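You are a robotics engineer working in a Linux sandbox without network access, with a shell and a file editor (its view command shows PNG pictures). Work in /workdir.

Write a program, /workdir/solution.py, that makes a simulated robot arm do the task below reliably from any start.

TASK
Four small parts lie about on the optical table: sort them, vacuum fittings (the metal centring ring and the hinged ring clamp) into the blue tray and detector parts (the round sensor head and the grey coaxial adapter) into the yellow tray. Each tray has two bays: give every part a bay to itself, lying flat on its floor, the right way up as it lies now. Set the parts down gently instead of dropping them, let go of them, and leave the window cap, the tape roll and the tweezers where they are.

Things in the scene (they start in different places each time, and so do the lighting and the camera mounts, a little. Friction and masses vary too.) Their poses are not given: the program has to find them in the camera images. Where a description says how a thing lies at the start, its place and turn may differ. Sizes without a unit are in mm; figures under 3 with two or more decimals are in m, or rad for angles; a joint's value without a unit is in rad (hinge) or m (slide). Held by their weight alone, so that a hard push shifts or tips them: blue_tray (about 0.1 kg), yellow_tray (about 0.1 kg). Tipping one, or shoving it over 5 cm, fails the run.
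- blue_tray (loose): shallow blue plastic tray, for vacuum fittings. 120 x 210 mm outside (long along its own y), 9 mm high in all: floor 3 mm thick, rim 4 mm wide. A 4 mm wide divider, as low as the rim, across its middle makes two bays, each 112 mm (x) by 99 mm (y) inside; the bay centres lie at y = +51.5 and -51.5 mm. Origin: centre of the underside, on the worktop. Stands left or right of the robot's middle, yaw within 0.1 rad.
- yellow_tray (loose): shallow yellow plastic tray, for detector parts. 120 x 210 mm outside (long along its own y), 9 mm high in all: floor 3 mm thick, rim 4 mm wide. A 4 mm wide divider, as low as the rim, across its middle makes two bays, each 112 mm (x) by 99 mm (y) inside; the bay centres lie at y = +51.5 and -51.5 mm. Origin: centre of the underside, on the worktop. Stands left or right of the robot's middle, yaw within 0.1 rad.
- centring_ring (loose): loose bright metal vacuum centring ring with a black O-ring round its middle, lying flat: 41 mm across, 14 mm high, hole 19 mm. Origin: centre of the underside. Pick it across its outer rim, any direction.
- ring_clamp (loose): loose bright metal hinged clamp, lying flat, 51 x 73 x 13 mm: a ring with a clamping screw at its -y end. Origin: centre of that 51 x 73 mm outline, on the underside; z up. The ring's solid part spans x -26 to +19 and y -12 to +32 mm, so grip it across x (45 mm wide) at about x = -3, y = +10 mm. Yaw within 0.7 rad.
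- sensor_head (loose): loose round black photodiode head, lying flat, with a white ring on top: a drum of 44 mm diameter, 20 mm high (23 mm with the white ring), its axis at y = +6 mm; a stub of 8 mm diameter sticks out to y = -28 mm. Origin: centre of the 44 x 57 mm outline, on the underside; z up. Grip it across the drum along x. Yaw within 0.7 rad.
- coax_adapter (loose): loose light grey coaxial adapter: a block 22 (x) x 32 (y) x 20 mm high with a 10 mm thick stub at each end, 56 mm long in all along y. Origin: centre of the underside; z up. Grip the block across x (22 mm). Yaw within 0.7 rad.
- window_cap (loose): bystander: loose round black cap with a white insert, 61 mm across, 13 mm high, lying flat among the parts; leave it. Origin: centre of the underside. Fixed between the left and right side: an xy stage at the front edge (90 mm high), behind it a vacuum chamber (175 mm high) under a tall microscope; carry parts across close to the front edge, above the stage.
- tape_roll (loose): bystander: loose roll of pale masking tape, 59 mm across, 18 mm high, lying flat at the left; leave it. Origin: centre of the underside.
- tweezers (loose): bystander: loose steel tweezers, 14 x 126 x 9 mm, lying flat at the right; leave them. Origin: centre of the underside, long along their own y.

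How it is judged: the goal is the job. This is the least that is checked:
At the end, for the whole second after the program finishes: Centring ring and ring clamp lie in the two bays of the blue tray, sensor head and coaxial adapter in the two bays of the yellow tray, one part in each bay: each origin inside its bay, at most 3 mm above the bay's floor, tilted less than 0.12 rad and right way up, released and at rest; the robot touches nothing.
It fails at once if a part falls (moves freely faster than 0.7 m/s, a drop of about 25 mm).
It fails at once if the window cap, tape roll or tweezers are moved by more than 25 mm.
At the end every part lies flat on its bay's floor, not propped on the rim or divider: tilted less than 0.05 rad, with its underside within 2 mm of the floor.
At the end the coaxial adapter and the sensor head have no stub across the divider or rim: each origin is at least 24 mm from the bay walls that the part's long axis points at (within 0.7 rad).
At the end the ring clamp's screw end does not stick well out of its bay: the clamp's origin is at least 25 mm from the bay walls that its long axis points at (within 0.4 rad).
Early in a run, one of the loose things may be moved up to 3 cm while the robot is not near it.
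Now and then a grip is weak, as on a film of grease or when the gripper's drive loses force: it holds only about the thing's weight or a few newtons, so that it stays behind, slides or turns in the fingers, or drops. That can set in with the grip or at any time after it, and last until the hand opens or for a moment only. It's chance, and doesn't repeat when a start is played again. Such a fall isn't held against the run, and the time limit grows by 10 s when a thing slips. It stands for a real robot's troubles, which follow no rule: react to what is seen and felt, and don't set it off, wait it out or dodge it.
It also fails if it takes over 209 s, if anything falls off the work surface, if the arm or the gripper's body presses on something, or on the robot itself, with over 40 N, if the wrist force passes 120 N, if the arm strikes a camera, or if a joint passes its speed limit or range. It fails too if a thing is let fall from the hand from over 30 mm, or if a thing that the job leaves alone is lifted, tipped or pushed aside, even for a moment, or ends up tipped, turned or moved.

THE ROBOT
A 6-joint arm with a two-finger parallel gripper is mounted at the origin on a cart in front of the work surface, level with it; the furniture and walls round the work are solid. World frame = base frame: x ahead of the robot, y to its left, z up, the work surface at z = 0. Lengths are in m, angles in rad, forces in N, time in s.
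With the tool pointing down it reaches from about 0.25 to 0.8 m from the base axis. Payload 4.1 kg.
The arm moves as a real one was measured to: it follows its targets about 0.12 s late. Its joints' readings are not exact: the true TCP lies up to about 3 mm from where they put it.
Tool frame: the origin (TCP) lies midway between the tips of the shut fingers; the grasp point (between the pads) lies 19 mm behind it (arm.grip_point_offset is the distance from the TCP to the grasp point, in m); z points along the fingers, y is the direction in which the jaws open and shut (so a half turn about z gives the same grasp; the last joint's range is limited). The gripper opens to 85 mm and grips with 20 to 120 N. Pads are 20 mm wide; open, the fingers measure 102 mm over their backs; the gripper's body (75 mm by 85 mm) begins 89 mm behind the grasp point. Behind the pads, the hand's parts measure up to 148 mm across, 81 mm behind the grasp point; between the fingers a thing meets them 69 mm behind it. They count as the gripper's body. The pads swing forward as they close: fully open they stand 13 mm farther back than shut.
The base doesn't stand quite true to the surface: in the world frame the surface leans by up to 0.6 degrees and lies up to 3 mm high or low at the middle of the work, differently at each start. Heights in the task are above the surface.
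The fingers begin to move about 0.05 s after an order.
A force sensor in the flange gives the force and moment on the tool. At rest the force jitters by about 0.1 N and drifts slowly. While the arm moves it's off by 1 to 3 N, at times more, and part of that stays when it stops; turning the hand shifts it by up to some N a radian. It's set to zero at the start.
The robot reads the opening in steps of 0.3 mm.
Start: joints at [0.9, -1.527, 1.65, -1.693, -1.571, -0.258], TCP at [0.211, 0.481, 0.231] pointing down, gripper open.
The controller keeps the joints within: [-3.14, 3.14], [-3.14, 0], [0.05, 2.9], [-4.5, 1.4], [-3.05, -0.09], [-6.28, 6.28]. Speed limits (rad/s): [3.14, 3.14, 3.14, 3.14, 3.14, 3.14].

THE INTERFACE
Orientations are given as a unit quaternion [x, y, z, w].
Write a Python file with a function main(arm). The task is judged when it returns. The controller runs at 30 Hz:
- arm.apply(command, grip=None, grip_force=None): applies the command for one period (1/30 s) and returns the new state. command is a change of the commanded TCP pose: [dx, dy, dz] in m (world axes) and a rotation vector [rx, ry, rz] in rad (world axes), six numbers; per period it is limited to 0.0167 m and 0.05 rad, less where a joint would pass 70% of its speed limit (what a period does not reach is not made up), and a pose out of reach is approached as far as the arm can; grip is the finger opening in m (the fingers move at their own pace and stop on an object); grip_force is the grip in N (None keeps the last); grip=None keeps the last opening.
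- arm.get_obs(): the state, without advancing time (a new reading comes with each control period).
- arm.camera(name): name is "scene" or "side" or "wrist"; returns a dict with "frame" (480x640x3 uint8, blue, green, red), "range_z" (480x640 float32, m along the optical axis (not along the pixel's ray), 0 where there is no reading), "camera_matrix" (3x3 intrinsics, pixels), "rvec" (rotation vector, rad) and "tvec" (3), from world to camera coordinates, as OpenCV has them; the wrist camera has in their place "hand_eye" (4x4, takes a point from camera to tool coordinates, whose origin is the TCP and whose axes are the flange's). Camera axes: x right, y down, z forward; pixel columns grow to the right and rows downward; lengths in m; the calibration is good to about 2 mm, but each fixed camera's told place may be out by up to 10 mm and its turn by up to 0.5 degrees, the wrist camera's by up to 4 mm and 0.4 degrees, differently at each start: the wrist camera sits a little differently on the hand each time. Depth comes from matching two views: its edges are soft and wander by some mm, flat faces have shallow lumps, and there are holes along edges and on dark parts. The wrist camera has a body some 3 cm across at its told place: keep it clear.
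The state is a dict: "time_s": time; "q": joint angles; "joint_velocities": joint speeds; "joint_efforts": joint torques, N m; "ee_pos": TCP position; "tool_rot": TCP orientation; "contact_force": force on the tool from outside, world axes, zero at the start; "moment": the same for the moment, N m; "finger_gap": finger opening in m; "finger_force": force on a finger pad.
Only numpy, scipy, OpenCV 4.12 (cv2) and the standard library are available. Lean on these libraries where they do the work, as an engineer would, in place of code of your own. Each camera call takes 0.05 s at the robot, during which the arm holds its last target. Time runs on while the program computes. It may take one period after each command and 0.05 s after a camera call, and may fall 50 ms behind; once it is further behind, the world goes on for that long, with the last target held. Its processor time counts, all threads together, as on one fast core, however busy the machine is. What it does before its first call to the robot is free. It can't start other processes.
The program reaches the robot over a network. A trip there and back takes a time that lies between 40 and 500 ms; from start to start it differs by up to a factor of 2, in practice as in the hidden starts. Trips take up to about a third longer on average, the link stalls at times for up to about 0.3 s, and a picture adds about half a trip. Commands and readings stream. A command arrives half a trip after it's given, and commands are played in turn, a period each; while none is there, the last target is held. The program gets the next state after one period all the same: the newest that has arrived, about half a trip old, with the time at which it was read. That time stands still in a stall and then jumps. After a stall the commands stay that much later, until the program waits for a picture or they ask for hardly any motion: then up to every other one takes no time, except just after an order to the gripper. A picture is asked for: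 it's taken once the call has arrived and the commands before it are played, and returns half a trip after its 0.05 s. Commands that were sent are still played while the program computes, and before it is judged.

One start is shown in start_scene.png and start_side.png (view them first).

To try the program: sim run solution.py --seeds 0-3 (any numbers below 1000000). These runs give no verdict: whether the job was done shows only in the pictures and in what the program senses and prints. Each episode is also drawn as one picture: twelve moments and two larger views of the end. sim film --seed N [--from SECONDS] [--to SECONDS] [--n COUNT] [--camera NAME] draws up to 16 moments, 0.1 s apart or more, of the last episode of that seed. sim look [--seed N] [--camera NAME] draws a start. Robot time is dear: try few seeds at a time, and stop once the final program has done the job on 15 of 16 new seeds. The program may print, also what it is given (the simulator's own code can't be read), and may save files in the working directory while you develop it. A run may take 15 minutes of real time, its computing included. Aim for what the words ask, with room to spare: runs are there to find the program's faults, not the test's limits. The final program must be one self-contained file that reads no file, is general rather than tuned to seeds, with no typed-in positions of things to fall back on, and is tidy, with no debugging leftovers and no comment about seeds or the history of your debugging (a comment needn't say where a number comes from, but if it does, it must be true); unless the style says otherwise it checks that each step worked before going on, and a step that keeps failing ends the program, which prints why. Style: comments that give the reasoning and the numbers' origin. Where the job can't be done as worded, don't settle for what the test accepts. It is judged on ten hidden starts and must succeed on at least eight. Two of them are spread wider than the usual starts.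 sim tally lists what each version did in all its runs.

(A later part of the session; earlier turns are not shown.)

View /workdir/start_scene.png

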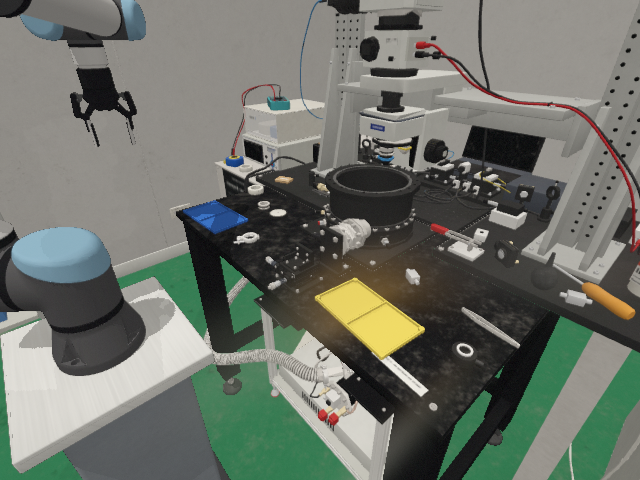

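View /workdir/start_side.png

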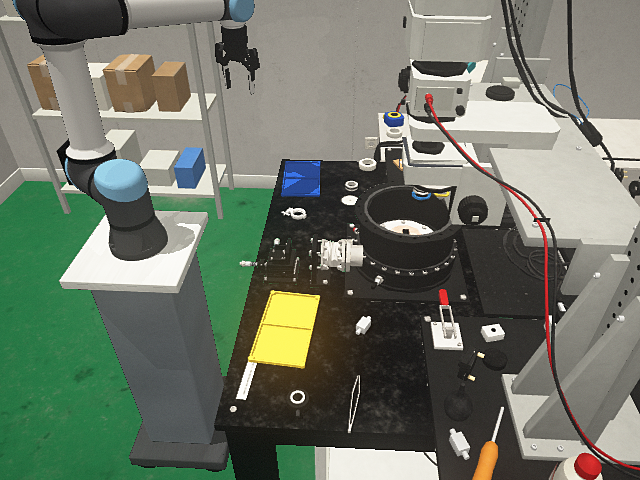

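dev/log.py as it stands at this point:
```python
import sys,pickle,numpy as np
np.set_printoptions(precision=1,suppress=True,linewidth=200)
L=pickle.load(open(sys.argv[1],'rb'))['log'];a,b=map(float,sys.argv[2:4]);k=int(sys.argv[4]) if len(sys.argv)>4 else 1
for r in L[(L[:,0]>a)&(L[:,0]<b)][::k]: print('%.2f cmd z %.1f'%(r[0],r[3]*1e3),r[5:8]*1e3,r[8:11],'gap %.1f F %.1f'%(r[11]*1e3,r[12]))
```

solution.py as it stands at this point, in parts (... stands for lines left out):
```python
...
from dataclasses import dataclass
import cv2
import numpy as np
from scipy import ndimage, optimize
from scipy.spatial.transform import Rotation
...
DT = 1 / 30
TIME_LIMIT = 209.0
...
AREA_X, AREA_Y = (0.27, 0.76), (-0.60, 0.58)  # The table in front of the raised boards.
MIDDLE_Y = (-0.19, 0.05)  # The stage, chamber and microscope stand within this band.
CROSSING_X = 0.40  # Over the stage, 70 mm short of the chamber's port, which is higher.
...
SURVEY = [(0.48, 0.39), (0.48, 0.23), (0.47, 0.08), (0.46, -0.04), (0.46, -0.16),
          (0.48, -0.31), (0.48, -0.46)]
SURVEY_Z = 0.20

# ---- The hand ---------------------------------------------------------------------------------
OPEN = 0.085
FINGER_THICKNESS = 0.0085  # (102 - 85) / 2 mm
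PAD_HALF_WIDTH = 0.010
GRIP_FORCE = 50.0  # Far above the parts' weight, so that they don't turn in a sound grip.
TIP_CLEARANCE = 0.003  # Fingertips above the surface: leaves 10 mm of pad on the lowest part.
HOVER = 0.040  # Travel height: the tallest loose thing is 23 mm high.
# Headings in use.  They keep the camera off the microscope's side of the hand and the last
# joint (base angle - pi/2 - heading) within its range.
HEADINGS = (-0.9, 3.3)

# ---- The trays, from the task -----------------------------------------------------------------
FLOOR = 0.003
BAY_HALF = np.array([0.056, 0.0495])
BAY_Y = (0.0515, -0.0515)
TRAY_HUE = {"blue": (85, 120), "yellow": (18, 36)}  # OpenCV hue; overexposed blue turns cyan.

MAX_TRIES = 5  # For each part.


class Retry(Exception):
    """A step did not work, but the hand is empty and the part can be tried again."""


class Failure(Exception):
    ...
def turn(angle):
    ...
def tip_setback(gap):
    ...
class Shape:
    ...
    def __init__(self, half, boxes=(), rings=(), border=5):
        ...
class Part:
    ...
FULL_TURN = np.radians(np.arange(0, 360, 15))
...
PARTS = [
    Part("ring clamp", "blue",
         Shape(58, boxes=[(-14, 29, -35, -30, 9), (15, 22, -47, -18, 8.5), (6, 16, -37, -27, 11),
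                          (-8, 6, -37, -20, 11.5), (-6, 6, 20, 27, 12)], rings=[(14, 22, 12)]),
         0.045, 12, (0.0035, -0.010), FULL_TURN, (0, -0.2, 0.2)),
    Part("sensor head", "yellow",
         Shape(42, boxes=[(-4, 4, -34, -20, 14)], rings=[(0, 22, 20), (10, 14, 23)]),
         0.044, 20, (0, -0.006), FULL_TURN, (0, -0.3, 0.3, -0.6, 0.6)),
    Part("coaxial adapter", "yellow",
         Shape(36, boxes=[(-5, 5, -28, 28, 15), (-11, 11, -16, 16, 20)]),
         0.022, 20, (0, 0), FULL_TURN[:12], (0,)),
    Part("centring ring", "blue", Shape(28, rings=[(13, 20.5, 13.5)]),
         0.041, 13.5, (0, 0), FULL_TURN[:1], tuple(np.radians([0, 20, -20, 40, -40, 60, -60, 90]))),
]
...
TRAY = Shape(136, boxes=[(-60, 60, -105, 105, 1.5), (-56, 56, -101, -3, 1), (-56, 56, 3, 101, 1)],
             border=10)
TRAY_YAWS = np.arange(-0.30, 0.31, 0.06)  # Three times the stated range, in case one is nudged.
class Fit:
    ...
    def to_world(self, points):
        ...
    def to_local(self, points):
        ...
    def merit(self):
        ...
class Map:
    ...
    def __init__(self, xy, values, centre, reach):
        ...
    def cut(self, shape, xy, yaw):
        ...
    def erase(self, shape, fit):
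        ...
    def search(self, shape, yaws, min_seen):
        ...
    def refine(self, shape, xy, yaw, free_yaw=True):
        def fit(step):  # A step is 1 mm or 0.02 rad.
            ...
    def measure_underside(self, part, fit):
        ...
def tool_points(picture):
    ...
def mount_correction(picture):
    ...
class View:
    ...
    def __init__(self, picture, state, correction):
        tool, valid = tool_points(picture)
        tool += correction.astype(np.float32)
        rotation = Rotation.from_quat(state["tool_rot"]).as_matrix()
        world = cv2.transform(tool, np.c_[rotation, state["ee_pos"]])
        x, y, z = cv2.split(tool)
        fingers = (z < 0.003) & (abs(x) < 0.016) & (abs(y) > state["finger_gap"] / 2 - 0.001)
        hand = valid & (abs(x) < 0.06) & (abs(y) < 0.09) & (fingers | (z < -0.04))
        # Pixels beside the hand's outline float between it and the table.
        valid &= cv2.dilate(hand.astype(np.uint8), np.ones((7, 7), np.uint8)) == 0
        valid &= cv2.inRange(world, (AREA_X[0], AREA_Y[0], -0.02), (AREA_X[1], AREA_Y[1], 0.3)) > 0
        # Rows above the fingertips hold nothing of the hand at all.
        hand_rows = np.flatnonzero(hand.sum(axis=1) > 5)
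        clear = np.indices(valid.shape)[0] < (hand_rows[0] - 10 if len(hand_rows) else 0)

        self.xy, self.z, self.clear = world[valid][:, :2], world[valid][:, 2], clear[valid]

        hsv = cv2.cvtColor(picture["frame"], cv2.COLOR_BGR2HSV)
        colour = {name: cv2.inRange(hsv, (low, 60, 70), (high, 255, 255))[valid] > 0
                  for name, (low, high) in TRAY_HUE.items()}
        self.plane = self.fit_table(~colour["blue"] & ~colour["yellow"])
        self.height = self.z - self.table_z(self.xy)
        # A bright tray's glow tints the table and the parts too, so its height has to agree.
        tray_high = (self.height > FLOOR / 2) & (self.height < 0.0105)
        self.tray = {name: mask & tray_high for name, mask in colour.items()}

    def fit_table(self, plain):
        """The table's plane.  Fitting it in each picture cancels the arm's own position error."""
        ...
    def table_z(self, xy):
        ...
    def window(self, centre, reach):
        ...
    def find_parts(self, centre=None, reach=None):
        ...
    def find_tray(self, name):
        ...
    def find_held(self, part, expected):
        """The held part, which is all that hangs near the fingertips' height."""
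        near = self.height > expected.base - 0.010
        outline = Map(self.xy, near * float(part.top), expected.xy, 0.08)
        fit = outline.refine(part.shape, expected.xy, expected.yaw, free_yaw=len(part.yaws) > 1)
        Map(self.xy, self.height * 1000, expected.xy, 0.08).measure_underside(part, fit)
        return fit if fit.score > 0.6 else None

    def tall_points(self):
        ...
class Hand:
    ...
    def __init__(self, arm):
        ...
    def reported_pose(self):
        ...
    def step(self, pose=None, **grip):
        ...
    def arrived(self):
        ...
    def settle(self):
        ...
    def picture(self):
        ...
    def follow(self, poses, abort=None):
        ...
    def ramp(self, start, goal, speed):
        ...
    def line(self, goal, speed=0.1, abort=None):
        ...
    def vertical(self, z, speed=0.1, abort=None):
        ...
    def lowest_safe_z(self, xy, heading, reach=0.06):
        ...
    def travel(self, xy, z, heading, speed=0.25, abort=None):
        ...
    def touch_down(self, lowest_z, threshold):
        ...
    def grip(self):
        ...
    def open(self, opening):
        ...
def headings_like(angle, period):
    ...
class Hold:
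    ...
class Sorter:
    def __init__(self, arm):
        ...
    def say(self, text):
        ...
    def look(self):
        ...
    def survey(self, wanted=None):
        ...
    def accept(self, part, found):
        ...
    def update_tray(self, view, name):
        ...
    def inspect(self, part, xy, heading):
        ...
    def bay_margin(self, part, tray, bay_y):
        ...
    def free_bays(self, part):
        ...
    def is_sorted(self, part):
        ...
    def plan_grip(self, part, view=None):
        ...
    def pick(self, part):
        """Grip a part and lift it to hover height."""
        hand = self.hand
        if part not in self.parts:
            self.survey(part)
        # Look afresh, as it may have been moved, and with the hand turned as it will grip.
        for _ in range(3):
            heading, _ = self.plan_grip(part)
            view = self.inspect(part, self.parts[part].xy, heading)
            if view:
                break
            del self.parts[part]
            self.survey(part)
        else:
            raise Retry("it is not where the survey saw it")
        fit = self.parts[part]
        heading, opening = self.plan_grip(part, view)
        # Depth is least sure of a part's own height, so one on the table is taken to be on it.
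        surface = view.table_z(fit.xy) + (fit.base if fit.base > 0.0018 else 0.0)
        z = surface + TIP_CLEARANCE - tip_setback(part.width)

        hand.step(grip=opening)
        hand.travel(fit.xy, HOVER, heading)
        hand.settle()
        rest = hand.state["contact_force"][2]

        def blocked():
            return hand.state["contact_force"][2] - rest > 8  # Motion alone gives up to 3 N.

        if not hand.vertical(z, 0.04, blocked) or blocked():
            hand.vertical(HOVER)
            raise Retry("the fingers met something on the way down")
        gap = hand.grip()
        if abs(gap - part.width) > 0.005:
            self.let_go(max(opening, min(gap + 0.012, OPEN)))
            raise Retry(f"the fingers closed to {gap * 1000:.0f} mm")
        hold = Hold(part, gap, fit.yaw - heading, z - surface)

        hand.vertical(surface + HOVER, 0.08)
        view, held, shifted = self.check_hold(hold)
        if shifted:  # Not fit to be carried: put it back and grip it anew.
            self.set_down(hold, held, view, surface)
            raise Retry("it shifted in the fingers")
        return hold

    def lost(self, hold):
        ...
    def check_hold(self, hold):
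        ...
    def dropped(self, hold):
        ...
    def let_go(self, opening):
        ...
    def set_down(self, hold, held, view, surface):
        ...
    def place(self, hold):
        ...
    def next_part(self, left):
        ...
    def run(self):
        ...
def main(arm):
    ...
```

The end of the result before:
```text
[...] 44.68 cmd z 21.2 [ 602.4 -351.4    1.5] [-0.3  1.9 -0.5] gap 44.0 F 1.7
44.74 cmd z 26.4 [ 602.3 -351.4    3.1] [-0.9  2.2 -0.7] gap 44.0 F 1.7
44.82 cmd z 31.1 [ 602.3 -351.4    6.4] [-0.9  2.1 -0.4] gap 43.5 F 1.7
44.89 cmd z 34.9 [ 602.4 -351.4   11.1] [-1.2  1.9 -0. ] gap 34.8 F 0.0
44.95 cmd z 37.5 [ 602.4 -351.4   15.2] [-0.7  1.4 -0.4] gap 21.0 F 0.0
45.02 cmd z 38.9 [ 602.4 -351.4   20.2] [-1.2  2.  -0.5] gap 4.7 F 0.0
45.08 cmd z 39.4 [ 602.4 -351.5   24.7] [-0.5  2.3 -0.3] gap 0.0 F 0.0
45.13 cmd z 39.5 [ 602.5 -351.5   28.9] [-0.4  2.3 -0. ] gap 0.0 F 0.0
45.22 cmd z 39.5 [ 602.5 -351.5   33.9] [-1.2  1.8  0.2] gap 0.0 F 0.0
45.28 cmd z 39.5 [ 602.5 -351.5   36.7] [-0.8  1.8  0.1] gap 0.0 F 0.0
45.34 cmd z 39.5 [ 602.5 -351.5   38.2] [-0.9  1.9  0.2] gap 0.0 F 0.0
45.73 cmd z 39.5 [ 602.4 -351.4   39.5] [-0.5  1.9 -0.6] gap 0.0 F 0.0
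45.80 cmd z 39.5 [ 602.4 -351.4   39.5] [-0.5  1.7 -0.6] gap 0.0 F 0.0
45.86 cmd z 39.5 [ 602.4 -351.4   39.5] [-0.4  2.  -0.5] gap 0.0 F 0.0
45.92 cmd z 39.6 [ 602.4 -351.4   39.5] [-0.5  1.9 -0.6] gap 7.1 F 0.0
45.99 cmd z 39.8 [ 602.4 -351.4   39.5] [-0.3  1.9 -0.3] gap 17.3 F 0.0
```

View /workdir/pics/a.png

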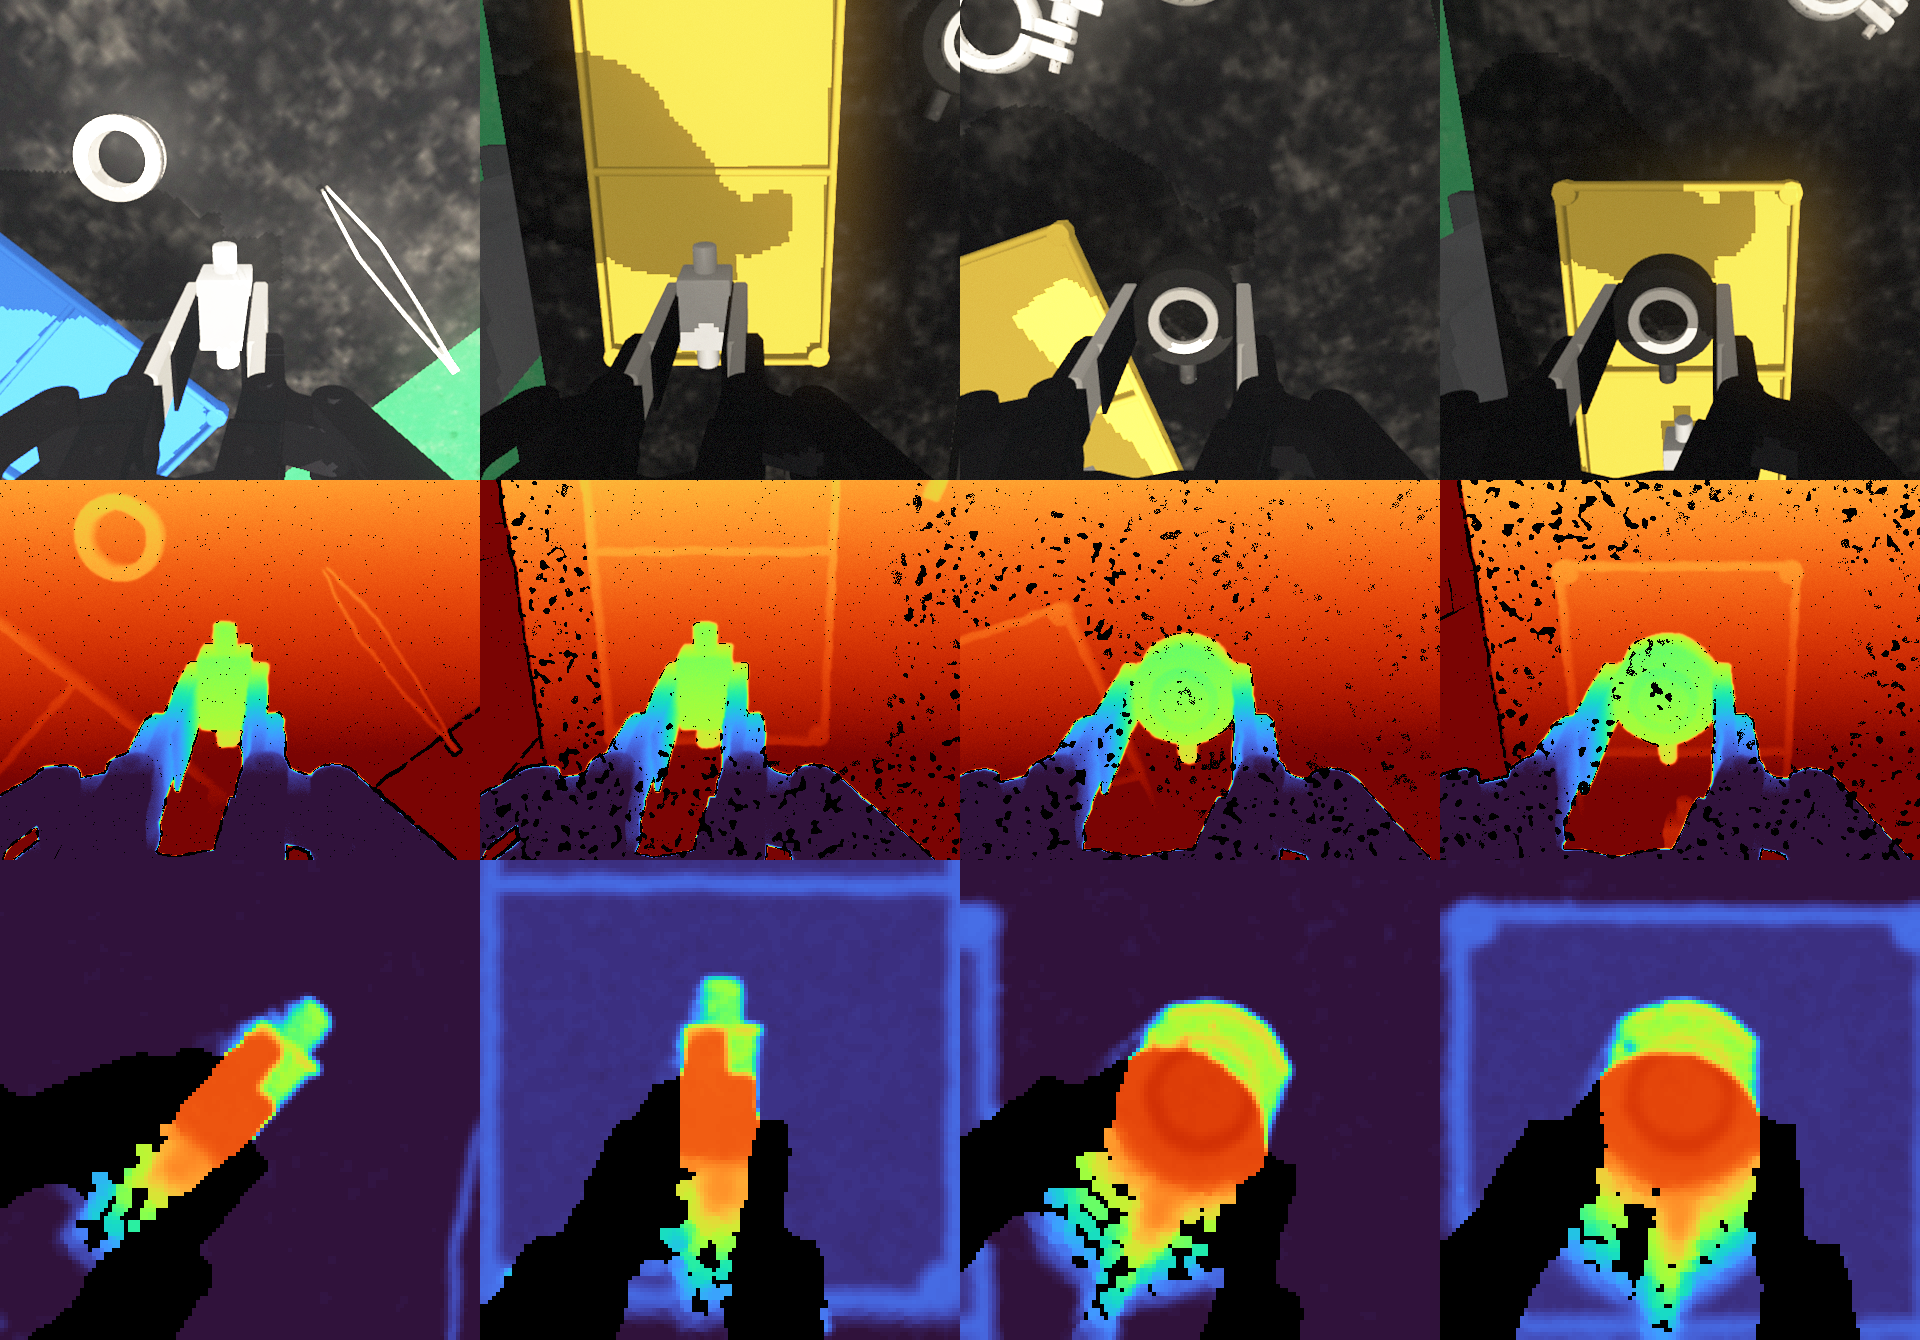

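```bash
cd /workdir; cat > dev/ed.py <<'E'
s=open('/workdir/solution.py').read()
def rep(a,b):
    global s
    assert s.count(a)==1,(s.count(a),a)
    s=s.replace(a,b)
def save(): open('/workdir/solution.py','w').write(s)
E
python3 - <<'E'
import sys;sys.path.insert(0,'dev')
from ed import *
rep('''        self.xy, self.z, self.clear = world[valid][:, :2], world[valid][:, 2], clear[valid]
''','''        self.xy, self.z, self.clear = world[valid][:, :2], world[valid][:, 2], clear[valid]
        self.camera = rotation @ (picture["hand_eye"][:3, 3] + correction) + state["ee_pos"]
        # Faces that look up, as opposed to walls and the soft ramps that depth puts on edges.
        level = np.ascontiguousarray(world[..., 2])
        around = np.ones((3, 3), np.uint8)
        self.flat = (cv2.dilate(np.where(valid, level, np.float32(-1)), around)
                     - cv2.erode(np.where(valid, level, np.float32(1)), around))[valid] < 0.0025
''')
rep('''        near = self.height > expected.base - 0.010
        outline = Map(self.xy, near * float(part.top), expected.xy, 0.08)
        fit = outline.refine(part.shape, expected.xy, expected.yaw, free_yaw=len(part.yaws) > 1)
        Map(self.xy, self.height * 1000, expected.xy, 0.08).measure_underside(part, fit)
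        return fit if fit.score > 0.6 else None
''','''        near = self.height > expected.base - 0.008
        body = near & self.flat
        if body.sum() < 100:
            return None
        # The camera sees the table in under the part.  Such a ray is marked as empty where it
        # passed the level of the part's top, not where it ended.
        level = self.table_z(expected.xy) + expected.base + part.top / 1000
        share = (self.camera[2] - level) / (self.camera[2] - self.z[~near])
        passed = self.camera[:2] + (self.xy[~near] - self.camera[:2]) * share[:, None]
        values = np.r_[np.full(body.sum(), part.top), np.zeros(len(passed))]
        outline = Map(np.r_[self.xy[body], passed], values, expected.xy, 0.08)
        fit = outline.refine(part.shape, expected.xy, expected.yaw, free_yaw=len(part.yaws) > 1)
        Map(self.xy[body], self.height[body] * 1000, expected.xy, 0.08).measure_underside(part, fit)
        return fit if fit.score > 0.7 else None
''')
rep("GRIP_FORCE = 50.0","GRIP_FORCE = 40.0")
rep('''        if abs(gap - part.width) > 0.005:
            self.let_go(max(opening, min(gap + 0.012, OPEN)))
            raise Retry(f"the fingers closed to {gap * 1000:.0f} mm")
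''','''        force = hand.state["finger_force"]
        # The fingers give under load, so that the opening reads some 4 mm less than the width.
        if not -0.008 < gap - part.width < 0.003 or self.weak():
            self.let_go(max(opening, min(gap + 0.012, OPEN)))
            raise Retry(f"the fingers closed to {gap * 1000:.0f} mm with {force:.0f} N")
''')
rep('''        if shifted:  # Not fit to be carried: put it back and grip it anew.
            self.set_down(hold, held, view, surface)
            raise Retry("it shifted in the fingers")
        return hold
''','''        if shifted or self.weak():  # Not fit to be carried: put it back and grip it anew.
            self.set_down(hold, held, view, surface)
            raise Retry("it shifted in the fingers" if shifted else "the grip weakened")
        return hold

    def weak(self):
        return self.hand.state["finger_force"] < 0.6 * GRIP_FORCE
''')
rep("MAX_TRIES = 5","MAX_TRIES = 6")
save()
E
cat > dev/held2.py <<'E'
import sys,pickle;sys.path.insert(0,'/workdir')
import numpy as np, solution as S, cv2
d=pickle.load(open('data/r216540_1179.pkl','rb'))
for i,p,b in((8,2,.0367),(9,2,.0358),(12,1,.039),(13,1,.038)):
    s=d['shots'][i];v=S.View(s,s['obs'],d['corr']);xy=s['pose'][:2]
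    f=v.find_held(S.PARTS[p],S.Fit(xy,s['pose'][3],1,1,b));print(f.xy-xy,f.yaw-s['pose'][3],f)
E
python3 dev/held2.py; mkdir -p data/old; mv data/r* data/old; cat solution.py dev/wrap.py dev/touch.py > dev/rec.py; time sim run dev/rec.py --seeds 2-4; tail -n 100 data/r*.txt
```

```text
[0.00256253 0.00180007] 0.03495314742161204 Fit(xy=array([ 0.54147263, -0.41184222]), yaw=np.float64(-0.689890547940273), score=0.9551079869270325, seen=0.7250179052352905, base=np.float64(0.03681169555516655), lowest=np.float64(0.036675486688248035), tilt=0.00821708559029293)
[0.00076276 0.00334071] 0.022472051388840068 Fit(xy=array([0.42865668, 0.18120711]), yaw=np.float64(0.016637071078888847), score=0.9586244225502014, seen=0.7414981126785278, base=np.float64(0.03583244525925804), lowest=np.float64(0.035194563903859735), tilt=0.024836973927508273)
[0.00134553 0.00264951] -0.010156674472593885 Fit(xy=array([0.54352346, 0.28862789]), yaw=np.float64(-0.3507375731747659), score=0.9542281031608582, seen=0.8595106601715088, base=np.float64(0.038521595101196446), lowest=np.float64(0.0379692943413426), tilt=0.025225252461013255)
[0.00028718 0.00320709] 0.007871984643594754 Fit(xy=array([0.42805584, 0.29096   ]), yaw=np.float64(0.0009430087599906715), score=0.9563546776771545, seen=0.8619428873062134, base=np.float64(0.037479663228496975), lowest=np.float64(0.03672881362481859), tilt=0.03421902973503236)
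seed 2: ran (107.86 s, 3.76 s of it while the program computed)
  peaks (forces smoothed over 0.04 s; joint_speed as a share of its limit): {'wrist_N': 8.91, 'joint_speed': 0.37}
  printed:
    [ 20.4 s] the ring clamp needs another try: the fingers closed to 43 mm with 5 N
    [ 26.7 s] the ring clamp needs another try: the fingers closed to 43 mm with 12 N
    [ 43.8 s] the ring clamp is in the blue tray
    [ 61.6 s] the sensor head is in the yellow tray
    [ 78.8 s] the centring ring is in the blue tray
    [ 95.9 s] the coaxial adapter is in the yellow tray
    [ 95.9 s] all four parts are sorted
    /workdir/data/r216902_1303
seed 3: ran (96.76 s, 3.32 s of it while the program computed)
  peaks (forces smoothed over 0.04 s; joint_speed as a share of its limit): {'wrist_N': 12.11, 'joint_speed': 0.43}
  printed:
    [ 32.1 s] the sensor head is in the yellow tray
    [ 49.9 s] the ring clamp is in the blue tray
    [ 67.8 s] the coaxial adapter is in the yellow tray
    [ 86.7 s] the centring ring is in the blue tray
    [ 86.7 s] all four parts are sorted
    /workdir/data/r216893_1305
seed 4: ran (88.75 s, 2.67 s of it while the program computed)
  peaks (forces smoothed over 0.04 s; joint_speed as a share of its limit): {'wrist_N': 11.85, 'joint_speed': 0.33}
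  printed:
    [ 27.9 s] the coaxial adapter is in the yellow tray
    [ 44.2 s] the ring clamp is in the blue tray
    [ 60.7 s] the sensor head is in the yellow tray
    [ 77.6 s] the centring ring is in the blue tray
    [ 77.6 s] all four parts are sorted
    /workdir/data/r216868_1304
seed 2 drawn, picture: /workdir/pics/film_7_2.png
seed 3 drawn, picture: /workdir/pics/film_7_3.png
seed 4 drawn, picture: /workdir/pics/film_7_4.png
3 run
==> data/r216868_1304.txt <==
12.7 #6 survey [-2.2 -0.6 -3.4]
      centring ring [640.2 248.5] yaw 0.00 sc 0.963 seen 1.00 base -0.2 tilt 0.014
      ring clamp [485.8 137.3] yaw 5.73 sc 0.946 seen 1.00 base -0.5 tilt 0.010
      sensor head [552.9 197.8] yaw 3.22 sc 0.976 seen 1.00 base 0.1 tilt 0.011
      coaxial adapter [ 630.  -251.4] yaw 1.34 sc 0.966 seen 1.00 base -0.3 tilt 0.005
      blue [454.1 343.2] yaw -0.07 sc 0.969 seen 1.00 base 0.0 tilt 0.000
      yellow [ 412.7 -323.4] yaw -0.05 sc 0.978 seen 0.95 base 0.0 tilt 0.000
12.7 #6 plan_grip [1.336 0.042]
15.2 #7 inspect coaxial adapter True [ 631.1 -255.2] yaw 1.33 sc 0.987 seen 1.00 base -0.1 tilt 0.006
15.2 #7 plan_grip [1.334 0.042]
18.5 #7 grip 19.1 mm F 41
19.9 #8 check_hold [ 627.8 -253.4] yaw 1.36 sc 0.956 seen 0.73 base 36.3 tilt 0.009 shifted False dxy [-3.3  1.7] dbase -0.8
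22.0 #9 check_hold [ 411.9 -271.1] yaw 1.54 sc 0.958 seen 0.73 base 31.2 tilt 0.006 shifted False dxy [-3.5  0.9] dbase -0.7
22.0 #9 update_tray [ 415.3 -321.5] yaw -0.05 sc 0.968 seen 0.76 base 0.0 tilt 0.000
25.5 #9 touch_down True z-surface 3.6
27.9 #10 inspect coaxial adapter True [ 420.9 -272.5] yaw 1.51 sc 0.988 seen 1.00 base 2.8 tilt 0.007
27.9 #10 update_tray [ 415.4 -322.4] yaw -0.05 sc 0.982 seen 0.91 base 0.0 tilt 0.000
27.9 ** the coaxial adapter is in the yellow tray
27.9 #10 plan_grip [2.585 0.065]
31.2 #11 inspect ring clamp True [486.4 138.2] yaw 5.72 sc 0.951 seen 1.00 base -0.0 tilt 0.005
31.2 #11 plan_grip [2.577 0.065]
34.9 #11 grip 40.6 mm F 40
36.4 #12 check_hold [484.9 136.2] yaw 5.72 sc 0.901 seen 0.92 base 38.2 tilt 0.014 shifted False dxy [-1.5 -2. ] dbase -0.9
38.2 #13 check_hold [447.4 299.6] yaw 6.22 sc 0.904 seen 0.92 base 34.2 tilt 0.014 shifted False dxy [-0.4 -2.4] dbase -0.9
38.2 #13 update_tray [453.8 346. ] yaw -0.07 sc 0.974 seen 0.57 base 0.0 tilt 0.000
41.8 #13 touch_down True z-surface 1.7
44.2 #14 inspect ring clamp True [449.2 306.9] yaw -0.06 sc 0.941 seen 1.00 base 3.0 tilt 0.009
44.2 #14 update_tray [454.9 346.2] yaw -0.07 sc 0.944 seen 0.94 base 0.0 tilt 0.000
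44.2 ** the ring clamp is in the blue tray
44.2 #14 plan_grip [3.217 0.064]
46.0 #15 inspect sensor head True [556.4 197.6] yaw 3.24 sc 0.968 seen 1.00 base 0.0 tilt 0.008
46.0 #15 plan_grip [3.242 0.064]
49.3 #15 grip 41.1 mm F 40
50.8 #16 check_hold [556.4 194.3] yaw 3.24 sc 0.961 seen 0.87 base 38.4 tilt 0.025 shifted False dxy [ 0.  -3.3] dbase -0.6
54.8 #17 check_hold [ 411.8 -383.1] yaw 3.09 sc 0.963 seen 0.87 base 32.7 tilt 0.028 shifted False dxy [-0.6 -3.3] dbase -0.6
54.8 #17 update_tray [ 413.8 -320.3] yaw -0.05 sc 0.978 seen 0.47 base 0.0 tilt 0.000
58.4 #17 touch_down True z-surface 1.6
60.7 #18 inspect sensor head True [ 412.8 -374.3] yaw 3.08 sc 0.979 seen 1.00 base 3.0 tilt 0.004
60.7 #18 update_tray [ 414.6 -319.5] yaw -0.05 sc 0.954 seen 0.87 base 0.0 tilt 0.000
60.7 ** the sensor head is in the yellow tray
60.7 #18 plan_grip [3.142 0.061]
64.9 #19 inspect centring ring True [632.4 264. ] yaw 0.00 sc 0.973 seen 1.00 base 0.1 tilt 0.006
64.9 #19 plan_grip [3.142 0.061]
68.3 #19 grip 36.4 mm F 40
69.7 #20 check_hold [632.1 261.4] yaw 0.00 sc 0.967 seen 0.84 base 38.0 tilt 0.002 shifted False dxy [-0.3 -2.6] dbase -0.6
71.8 #21 check_hold [458.2 395. ] yaw 0.00 sc 0.966 seen 0.84 base 33.9 tilt 0.001 shifted False dxy [-0.3 -2.6] dbase -0.6
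71.8 #21 update_tray [455.5 346.6] yaw -0.07 sc 0.961 seen 0.70 base 0.0 tilt 0.000
75.2 #21 touch_down True z-surface 2.2
77.6 #22 inspect centring ring True [460.8 400.5] yaw 0.00 sc 0.984 seen 1.00 base 3.2 tilt 0.001
77.6 #22 update_tray [456.2 345.9] yaw -0.07 sc 0.972 seen 0.62 base 0.0 tilt 0.000
77.6 ** the centring ring is in the blue tray
77.6 ** all four parts are sorted
83.6 tip test
86.4 #23 touch_down True z-surface -0.3

==> data/r216893_1305.txt <==
14.0 #6 survey [-1.6 -0.5  0.6]
      ring clamp [516.9 159.6] yaw 5.70 sc 0.944 seen 1.00 base -0.4 tilt 0.009
      centring ring [625.4 322.3] yaw 0.00 sc 0.942 seen 1.00 base -0.3 tilt 0.006
      sensor head [ 549.3 -365.4] yaw 5.79 sc 0.977 seen 1.00 base 0.0 tilt 0.010
      coaxial adapter [ 562.1 -285.7] yaw 2.65 sc 0.964 seen 1.00 base -0.2 tilt 0.019
      yellow [434.5 316.2] yaw -0.06 sc 0.966 seen 0.99 base 0.0 tilt 0.000
      blue [ 426.9 -404.6] yaw 0.03 sc 0.973 seen 0.95 base 0.0 tilt 0.000
14.0 #6 plan_grip [-0.498  0.064]
16.1 #7 inspect sensor head True [ 548.6 -366.4] yaw 5.78 sc 0.964 seen 1.00 base 0.1 tilt 0.002
16.1 #7 plan_grip [-0.5    0.064]
19.7 #7 grip 40.9 mm F 40
21.3 #8 check_hold [ 550.5 -363.7] yaw 5.80 sc 0.956 seen 0.87 base 38.4 tilt 0.028 shifted False dxy [1.8 2.7] dbase -0.4
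25.6 #9 check_hold [432.3 274. ] yaw 6.22 sc 0.957 seen 0.87 base 40.0 tilt 0.029 shifted False dxy [0.4 3.2] dbase -0.2
25.6 #9 update_tray [433.3 316.4] yaw -0.06 sc 0.973 seen 0.70 base 0.0 tilt 0.000
29.5 #9 touch_down True z-surface 1.6
32.1 #10 inspect sensor head True [429.  267.9] yaw -0.04 sc 0.975 seen 1.00 base 3.1 tilt 0.002
32.1 #10 update_tray [432.7 317.2] yaw -0.06 sc 0.980 seen 0.62 base 0.0 tilt 0.000
32.1 ** the sensor head is in the yellow tray
32.1 #10 plan_grip [-0.584  0.065]
33.9 #11 inspect ring clamp True [515.7 160.5] yaw 5.69 sc 0.932 seen 1.00 base -0.0 tilt 0.007
33.9 #11 plan_grip [-0.592  0.065]
37.6 #11 grip 40.6 mm F 40
39.1 #12 check_hold [517.3 162.3] yaw 5.71 sc 0.904 seen 0.81 base 38.2 tilt 0.019 shifted False dxy [1.6 1.8] dbase -0.6
42.8 #13 check_hold [ 421.8 -340.6] yaw 6.32 sc 0.904 seen 0.82 base 41.4 tilt 0.026 shifted False dxy [0.2 2.7] dbase -0.7
42.8 #13 update_tray [ 428.7 -403.4] yaw 0.03 sc 0.980 seen 0.55 base 0.0 tilt 0.000
47.3 #13 touch_down True z-surface 1.4
49.9 #14 inspect ring clamp True [ 422.2 -344.8] yaw 0.03 sc 0.929 seen 1.00 base 3.0 tilt 0.005
49.9 #14 update_tray [ 428.1 -404.3] yaw 0.03 sc 0.943 seen 0.93 base 0.0 tilt 0.000
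49.9 ** the ring clamp is in the blue tray
49.9 #14 plan_grip [-0.489  0.042]
51.7 #15 inspect coaxial adapter True [ 561.2 -285.7] yaw 2.65 sc 0.986 seen 1.00 base -0.1 tilt 0.010
51.7 #15 plan_grip [-0.488  0.042]
55.3 #15 grip 19.1 mm F 40
56.8 #16 check_hold [ 563.1 -283.8] yaw 2.70 sc 0.955 seen 0.71 base 36.5 tilt 0.007 shifted False dxy [2.  1.9] dbase -0.3
61.4 #17 check_hold [436.7 371.2] yaw 3.12 sc 0.959 seen 0.72 base 37.2 tilt 0.007 shifted False dxy [1.1 2.6] dbase -0.3
61.4 #17 update_tray [434.8 317.5] yaw -0.06 sc 0.983 seen 0.51 base 0.0 tilt 0.000
65.2 #17 touch_down True z-surface 3.3
67.8 #18 inspect coaxial adapter True [435.2 366.4] yaw -0.06 sc 0.987 seen 1.00 base 2.9 tilt 0.007
67.8 #18 update_tray [434.  316.6] yaw -0.06 sc 0.955 seen 0.89 base 0.0 tilt 0.000
67.8 ** the coaxial adapter is in the yellow tray
67.8 #18 plan_grip [0.    0.061]
69.9 #19 inspect centring ring True [603.2 321.7] yaw 0.00 sc 0.973 seen 1.00 base 0.2 tilt 0.007
69.9 #19 plan_grip [0.    0.061]
73.5 #19 grip 36.4 mm F 40
75.1 #20 check_hold [603.4 324.2] yaw 0.00 sc 0.961 seen 0.83 base 38.0 tilt 0.006 shifted False dxy [0.2 2.5] dbase -0.5
80.2 #21 check_hold [ 429.8 -453.2] yaw 0.00 sc 0.969 seen 0.84 base 40.9 tilt 0.008 shifted False dxy [0.3 2.6] dbase -0.4
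80.2 #21 update_tray [ 427.6 -405. ] yaw 0.03 sc 0.959 seen 0.71 base 0.0 tilt 0.000
84.1 #21 touch_down True z-surface 2.1
86.7 #22 inspect centring ring True [ 427.6 -458.9] yaw 0.00 sc 0.984 seen 1.00 base 3.2 tilt 0.002
86.7 #22 update_tray [ 427.1 -404.1] yaw 0.03 sc 0.977 seen 0.62 base 0.0 tilt 0.000
86.7 ** the centring ring is in the blue tray
86.7 ** all four parts are sorted
90.6 tip test
94.2 #23 touch_down True z-surface -0.8

==> data/r216902_1303.txt <==
13.0 #6 survey [ 1.8 -0.8 -2.3]
      sensor head [604.5 334.4] yaw 2.87 sc 0.965 seen 1.00 base 0.4 tilt 0.015
      coaxial adapter [476.2 185.9] yaw 1.30 sc 0.986 seen 1.00 base -0.1 tilt 0.023
      centring ring [ 598.9 -262.6] yaw 0.00 sc 0.956 seen 0.99 base -0.2 tilt 0.017
      ring clamp [ 603.1 -348.6] yaw 1.05 sc 0.946 seen 1.00 base -0.2 tilt 0.015
      blue [474.6 363.9] yaw -0.07 sc 0.961 seen 1.00 base 0.0 tilt 0.000
      yellow [ 434.5 -282.6] yaw -0.08 sc 0.969 seen 1.00 base 0.0 tilt 0.000
13.0 #6 plan_grip [1.049 0.065]
15.3 #7 inspect ring clamp True [ 602.  -350.7] yaw 1.05 sc 0.936 seen 1.00 base 0.0 tilt 0.002
15.3 #7 plan_grip [1.053 0.065]
19.1 #7 grip 43.5 mm F 5
20.4 ** the ring clamp needs another try: the fingers closed to 43 mm with 5 N
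20.4 #7 plan_grip [1.053 0.065]
21.7 #8 inspect ring clamp True [ 602.2 -351. ] yaw 1.05 sc 0.932 seen 1.00 base 0.0 tilt 0.005
21.7 #8 plan_grip [1.046 0.065]
25.4 #8 grip 43.0 mm F 12
26.7 ** the ring clamp needs another try: the fingers closed to 43 mm with 12 N
26.7 #8 plan_grip [1.046 0.065]
28.0 #9 inspect ring clamp True [ 602.1 -351.2] yaw 1.05 sc 0.933 seen 1.00 base -0.0 tilt 0.005
28.0 #9 plan_grip [1.053 0.065]
31.7 #9 grip 40.3 mm F 41
33.2 #10 check_hold [ 600.1 -349.4] yaw 1.06 sc 0.919 seen 0.82 base 38.2 tilt 0.014 shifted False dxy [-2.   1.8] dbase -1.0
37.9 #11 check_hold [458.  310.6] yaw 1.49 sc 0.903 seen 0.82 base 35.6 tilt 0.016 shifted False dxy [-2.6  0.8] dbase -0.9
37.9 #11 update_tray [474.2 366.2] yaw -0.07 sc 0.916 seen 0.85 base 0.0 tilt 0.000
41.4 #11 touch_down True z-surface 1.7
43.8 #12 inspect ring clamp True [462.7 311.2] yaw 1.49 sc 0.930 seen 1.00 base 3.1 tilt 0.003
43.8 #12 update_tray [474.  365.3] yaw -0.07 sc 0.933 seen 0.97 base 0.0 tilt 0.000
43.8 ** the ring clamp is in the blue tray
43.8 #12 plan_grip [2.865 0.064]
46.2 #13 inspect sensor head True [603.7 333. ] yaw 2.89 sc 0.964 seen 1.00 base 0.1 tilt 0.003
46.2 #13 plan_grip [2.886 0.064]
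49.6 #13 grip 40.9 mm F 40
51.0 #14 check_hold [602.5 330.5] yaw 2.88 sc 0.949 seen 0.86 base 38.7 tilt 0.027 shifted False dxy [-1.2 -2.6] dbase -0.4
55.1 #15 check_hold [ 437.6 -239.9] yaw 3.09 sc 0.942 seen 0.87 base 40.2 tilt 0.027 shifted False dxy [-0.7 -2.6] dbase -0.3
55.1 #15 update_tray [ 435.3 -279.5] yaw -0.08 sc 0.963 seen 0.72 base 0.0 tilt 0.000
58.6 #15 touch_down True z-surface 1.8
61.6 #16 inspect sensor head True [ 439.8 -231.6] yaw 3.06 sc 0.983 seen 1.00 base 3.1 tilt 0.011
61.6 #16 update_tray [ 435.2 -281.1] yaw -0.08 sc 0.974 seen 0.70 base 0.0 tilt 0.000
61.6 ** the sensor head is in the yellow tray
61.6 #16 plan_grip [3.142 0.061]
63.5 #17 inspect centring ring True [ 597.3 -263.6] yaw 0.00 sc 0.975 seen 1.00 base 0.2 tilt 0.002
63.5 #17 plan_grip [3.142 0.061]
67.0 #17 grip 36.7 mm F 40
68.5 #18 check_hold [ 596.7 -265.4] yaw 0.00 sc 0.958 seen 0.83 base 38.4 tilt 0.001 shifted False dxy [-0.5 -1.8] dbase 0.2
73.3 #19 check_hold [477.3 415. ] yaw 0.00 sc 0.963 seen 0.82 base 34.9 tilt 0.006 shifted False dxy [-0.6 -1.7] dbase 0.2
73.3 #19 update_tray [474.6 366.8] yaw -0.07 sc 0.953 seen 0.72 base 0.0 tilt 0.000
76.5 #19 touch_down True z-surface 1.8
78.8 #20 inspect centring ring True [479.5 420.1] yaw 0.00 sc 0.977 seen 1.00 base 3.2 tilt 0.004
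78.8 #20 update_tray [474.9 365.7] yaw -0.08 sc 0.963 seen 0.65 base 0.0 tilt 0.000
78.8 ** the centring ring is in the blue tray
78.8 #20 plan_grip [1.298 0.042]
81.7 #21 inspect coaxial adapter True [476.6 183.9] yaw 1.29 sc 0.984 seen 1.00 base -0.0 tilt 0.006
81.7 #21 plan_grip [1.293 0.042]
85.2 #21 grip 19.4 mm F 40
86.6 #22 check_hold [473.7 186.1] yaw 1.33 sc 0.958 seen 0.72 base 36.7 tilt 0.011 shifted False dxy [-2.9  2.3] dbase -0.3
90.1 #23 check_hold [ 427.5 -330.8] yaw 1.53 sc 0.956 seen 0.72 base 38.5 tilt 0.004 shifted False dxy [-3.4  1.6] dbase -0.3
90.1 #23 update_tray [ 435.4 -280.8] yaw -0.08 sc 0.932 seen 0.82 base 0.0 tilt 0.000
93.5 #23 touch_down True z-surface 3.5
95.9 #24 inspect coaxial adapter True [ 434.1 -334.4] yaw 1.49 sc 0.986 seen 1.00 base 3.0 tilt 0.007
95.9 #24 update_tray [ 435.  -281.2] yaw -0.08 sc 0.953 seen 0.93 base 0.0 tilt 0.000
95.9 ** the coaxial adapter is in the yellow tray
95.9 ** all four parts are sorted
102.8 tip test
105.5 #25 touch_down True z-surface -0.4

real	4m41.138s
user	0m0.062s
sys	0m0.020s
```

View /workdir/pics/film_7_2.png

```bash
cd /workdir; python3 dev/log.py data/r216902_1303.pkl 18.3 20 2;  python3 dev/log.py data/r216902_1303.pkl 24.6 26 2; python3 - <<'E'
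import pickle,glob,numpy as np
for f in sorted(glob.glob('/workdir/data/r*.pkl')):
    L=pickle.load(open(f,'rb'))['log'];m=L[:,12]>1
    e=np.flatnonzero(np.diff(m.astype(int)))
    for a,b in zip(e[::2],e[1::2]): print(f[-8:],'%.1f-%.1f'%(L[a,0],L[b,0]),np.round(L[a+6:b-4:12,12]).astype(int),'maxFz %.1f'%L[b-30:b,10].max())
E
```

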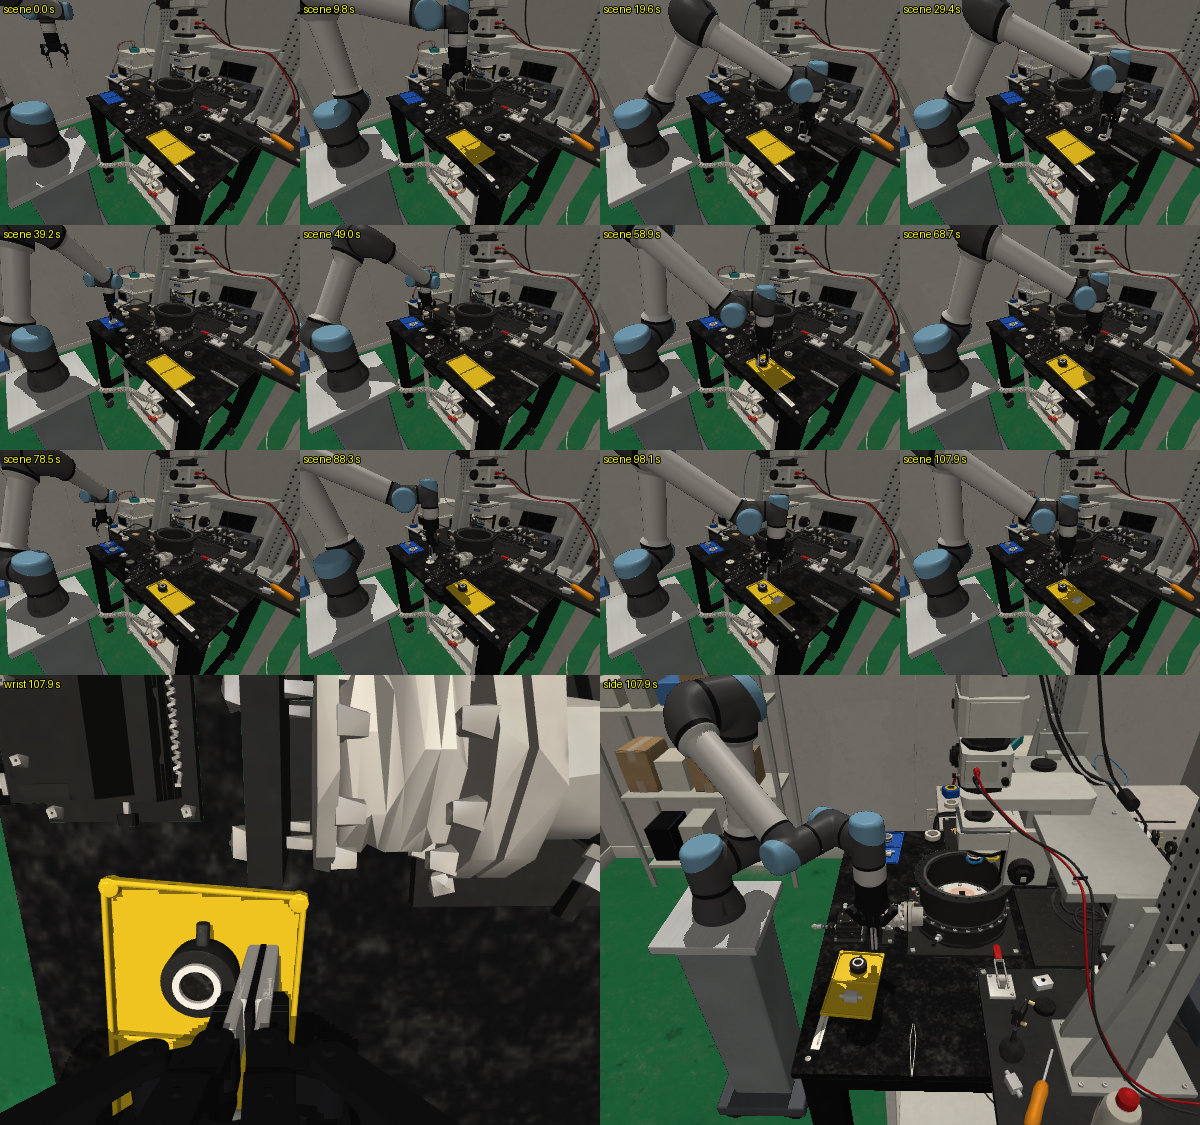

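```text
18.31 cmd z 0.1 [ 602.  -350.7    0.1] [-0.2  2.4  0.8] gap 59.5 F 0.0
18.38 cmd z 0.1 [ 602.  -350.7    0.1] [-0.3  2.3  0.6] gap 55.5 F 0.0
18.44 cmd z 0.1 [ 602.  -350.7    0.1] [-0.3  2.2  0.9] gap 51.4 F 0.0
18.51 cmd z 0.1 [ 602.  -350.7    0.1] [-0.4  2.4  0.4] gap 47.4 F 0.0
18.57 cmd z 0.1 [ 602.1 -350.7    0.1] [-1.2  3.7  6.6] gap 43.5 F 5.6
18.64 cmd z 0.1 [ 602.3 -350.9    0.7] [0.  1.9 3.4] gap 40.3 F 40.6
18.71 cmd z 0.1 [ 602.3 -351.     0.7] [-0.9  2.6  6.3] gap 40.3 F 40.9
18.77 cmd z 0.1 [ 602.3 -351.     0.7] [0.2 1.8 4.9] gap 40.3 F 40.9
18.84 cmd z 0.1 [ 602.3 -350.9    0.6] [ 0.   2.1 -0.5] gap 42.7 F 14.2
18.90 cmd z 0.1 [ 602.1 -350.8    0.2] [-0.4  2.1  0.7] gap 43.5 F 5.2
18.97 cmd z 0.1 [ 602.1 -350.8    0.2] [-0.3  2.3  0.8] gap 43.5 F 5.3
18.97 cmd z 0.1 [ 602.1 -350.8    0.2] [-0.3  2.3  0.8] gap 43.5 F 5.3
18.97 cmd z 0.1 [ 602.1 -350.8    0.2] [-0.3  2.3  0.8] gap 43.5 F 5.3
19.18 cmd z 0.1 [ 602.1 -350.8    0.1] [-0.6  2.3  0.9] gap 43.5 F 5.3
19.24 cmd z 0.1 [ 602.1 -350.8    0.2] [-0.5  2.   1.1] gap 43.5 F 5.3
19.30 cmd z 0.1 [ 602.1 -350.8    0.1] [-0.3  2.2  0.9] gap 43.5 F 5.3
19.36 cmd z 0.1 [ 602.1 -350.8    0.2] [-0.5  2.2  0.7] gap 43.5 F 5.3
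19.44 cmd z 0.1 [ 602.1 -350.8    0.1] [-0.2  2.   0.7] gap 43.5 F 5.3
19.51 cmd z 0.1 [ 602.  -350.7    0.1] [-0.5  2.3  0.3] gap 50.8 F 0.0
19.57 cmd z 0.1 [ 602.  -350.7    0.1] [-0.6  2.5  0.3] gap 60.8 F 0.0
19.64 cmd z 0.1 [ 602.  -350.7    0.1] [-0.5  2.3  0.1] gap 65.0 F 0.0
19.71 cmd z 0.4 [ 602.  -350.7    0.1] [-0.5  2.1  0.3] gap 65.0 F 0.0
19.77 cmd z 1.4 [ 602.  -350.7    0.1] [-0.5  2.3  0.3] gap 65.0 F 0.0
19.84 cmd z 3.6 [ 602.  -350.7    0.1] [-0.5  2.2  0.3] gap 65.0 F 0.0
19.91 cmd z 7.4 [ 602.  -350.7    0.1] [-0.4  2.   0.1] gap 65.0 F 0.0
19.97 cmd z 12.3 [ 602.  -350.7    0.1] [-0.6  2.3  0.1] gap 65.0 F 0.0
24.62 cmd z 0.2 [ 602.2 -351.     0.2] [-0.3  1.7  0.4] gap 57.9 F 0.0
24.69 cmd z 0.2 [ 602.2 -351.     0.2] [-0.4  1.6  0.4] gap 54.0 F 0.0
24.76 cmd z 0.2 [ 602.2 -351.     0.2] [-0.5  1.6  0.3] gap 49.8 F 0.0
24.82 cmd z 0.2 [ 602.2 -351.     0.2] [-0.5  1.6  0.4] gap 45.9 F 0.0
24.89 cmd z 0.2 [ 602.3 -351.1    0.4] [-2.4  3.3 10.7] gap 42.2 F 19.8
24.96 cmd z 0.2 [ 602.5 -351.3    0.9] [-0.9  2.   5.4] gap 40.3 F 40.9
25.02 cmd z 0.2 [ 602.5 -351.3    0.9] [-0.9  2.   5.9] gap 40.3 F 40.9
25.06 cmd z 0.2 [ 602.5 -351.3    0.9] [-0.9  1.9  6. ] gap 40.3 F 40.9
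25.06 cmd z 0.2 [ 602.5 -351.3    0.9] [-0.9  1.9  6. ] gap 40.3 F 40.9
25.23 cmd z 0.2 [ 602.2 -351.1    0.4] [-0.6  1.8  0.6] gap 43.2 F 8.2
25.28 cmd z 0.2 [ 602.2 -351.1    0.3] [-0.6  1.7  0.9] gap 43.2 F 8.2
25.36 cmd z 0.2 [ 602.3 -351.1    0.3] [-0.7  1.9  0.9] gap 43.0 F 11.5
25.43 cmd z 0.2 [ 602.3 -351.1    0.4] [-0.8  1.7  1.1] gap 43.0 F 11.8
25.49 cmd z 0.2 [ 602.3 -351.1    0.4] [-0.6  1.7  1. ] gap 43.0 F 11.8
25.56 cmd z 0.2 [ 602.3 -351.1    0.4] [-0.6  1.6  1.1] gap 43.0 F 11.8
25.62 cmd z 0.2 [ 602.3 -351.1    0.4] [-0.7  1.9  0.9] gap 43.0 F 11.8
25.69 cmd z 0.2 [ 602.3 -351.1    0.4] [-0.6  1.7  1.1] gap 43.0 F 11.8
25.76 cmd z 0.2 [ 602.2 -351.     0.3] [-0.4  1.8 -0. ] gap 50.0 F 0.0
25.82 cmd z 0.2 [ 602.2 -351.     0.2] [-0.6  1.8 -0. ] gap 60.0 F 0.0
25.89 cmd z 0.2 [ 602.2 -351.     0.2] [-0.3  2.  -0.1] gap 65.0 F 0.0
25.96 cmd z 0.5 [ 602.2 -351.     0.2] [-0.3  1.8 -0. ] gap 65.0 F 0.0
1304.pkl 18.2-25.8 [41 41 40 40 40 40 40 40 40 40 40 40 40 40 40 40 40] maxFz 8.5
1304.pkl 34.5-42.0 [40 40 40 40 40 40 40 40 40 40 40 40 40 40 40 40 41] maxFz 6.3
1304.pkl 49.0-58.5 [40 40 41 41 41 41 41 41 41 41 41 41 41 41 41 41 41 41 41 41 41 41] maxFz 6.5
1304.pkl 67.9-75.5 [40 40 40 40 40 40 40 40 40 40 40 40 40 40 40 40 40] maxFz 5.9
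1304.pkl 86.3-86.6 [] maxFz 5.9
1305.pkl 19.3-29.8 [40 40 40 40 40 40 40 41 40 40 40 41 40 40 40 40 40 40 40 40 41 40 41 41] maxFz 7.6
1305.pkl 37.2-47.6 [40 40 40 40 40 40 40 40 40 40 40 40 40 40 40 40 40 40 40 40 40 40 40 41] maxFz 6.6
1305.pkl 55.0-65.5 [40 40 40 40 40 40 40 40 40 40 40 40 40 40 40 40 40 40 40 40 40 40 40 40] maxFz 6.9
1305.pkl 73.2-84.5 [40 40 40 40 40 40 40 40 40 40 40 40 40 40 40 40 40 40 40 40 40 40 40 40
 40 40] maxFz 3.5
1305.pkl 94.2-94.5 [4] maxFz 8.5
1303.pkl 18.5-19.4 [41  5] maxFz 10.8
1303.pkl 24.8-25.7 [41 12] maxFz 12.5
1303.pkl 31.4-41.6 [41 41 40 40 40 40 40 40 40 40 40 40 40 40 40 40 40 40 40 40 40 40 40 41] maxFz 6.7
1303.pkl 49.3-58.8 [40 40 40 40 40 40 40 40 40 41 41 41 41 41 41 41 41 41 41 41 41 41] maxFz 8.7
1303.pkl 66.7-76.7 [40 40 40 40 40 40 40 40 40 40 40 40 40 40 40 40 40 40 40 40 40 40 40] maxFz 6.2
1303.pkl 84.9-93.8 [40 40 40 40 40 40 40 40 40 40 40 40 40 40 40 40 40 40 40 40] maxFz 7.2
1303.pkl 105.3-105.7 [] maxFz 9.5
```

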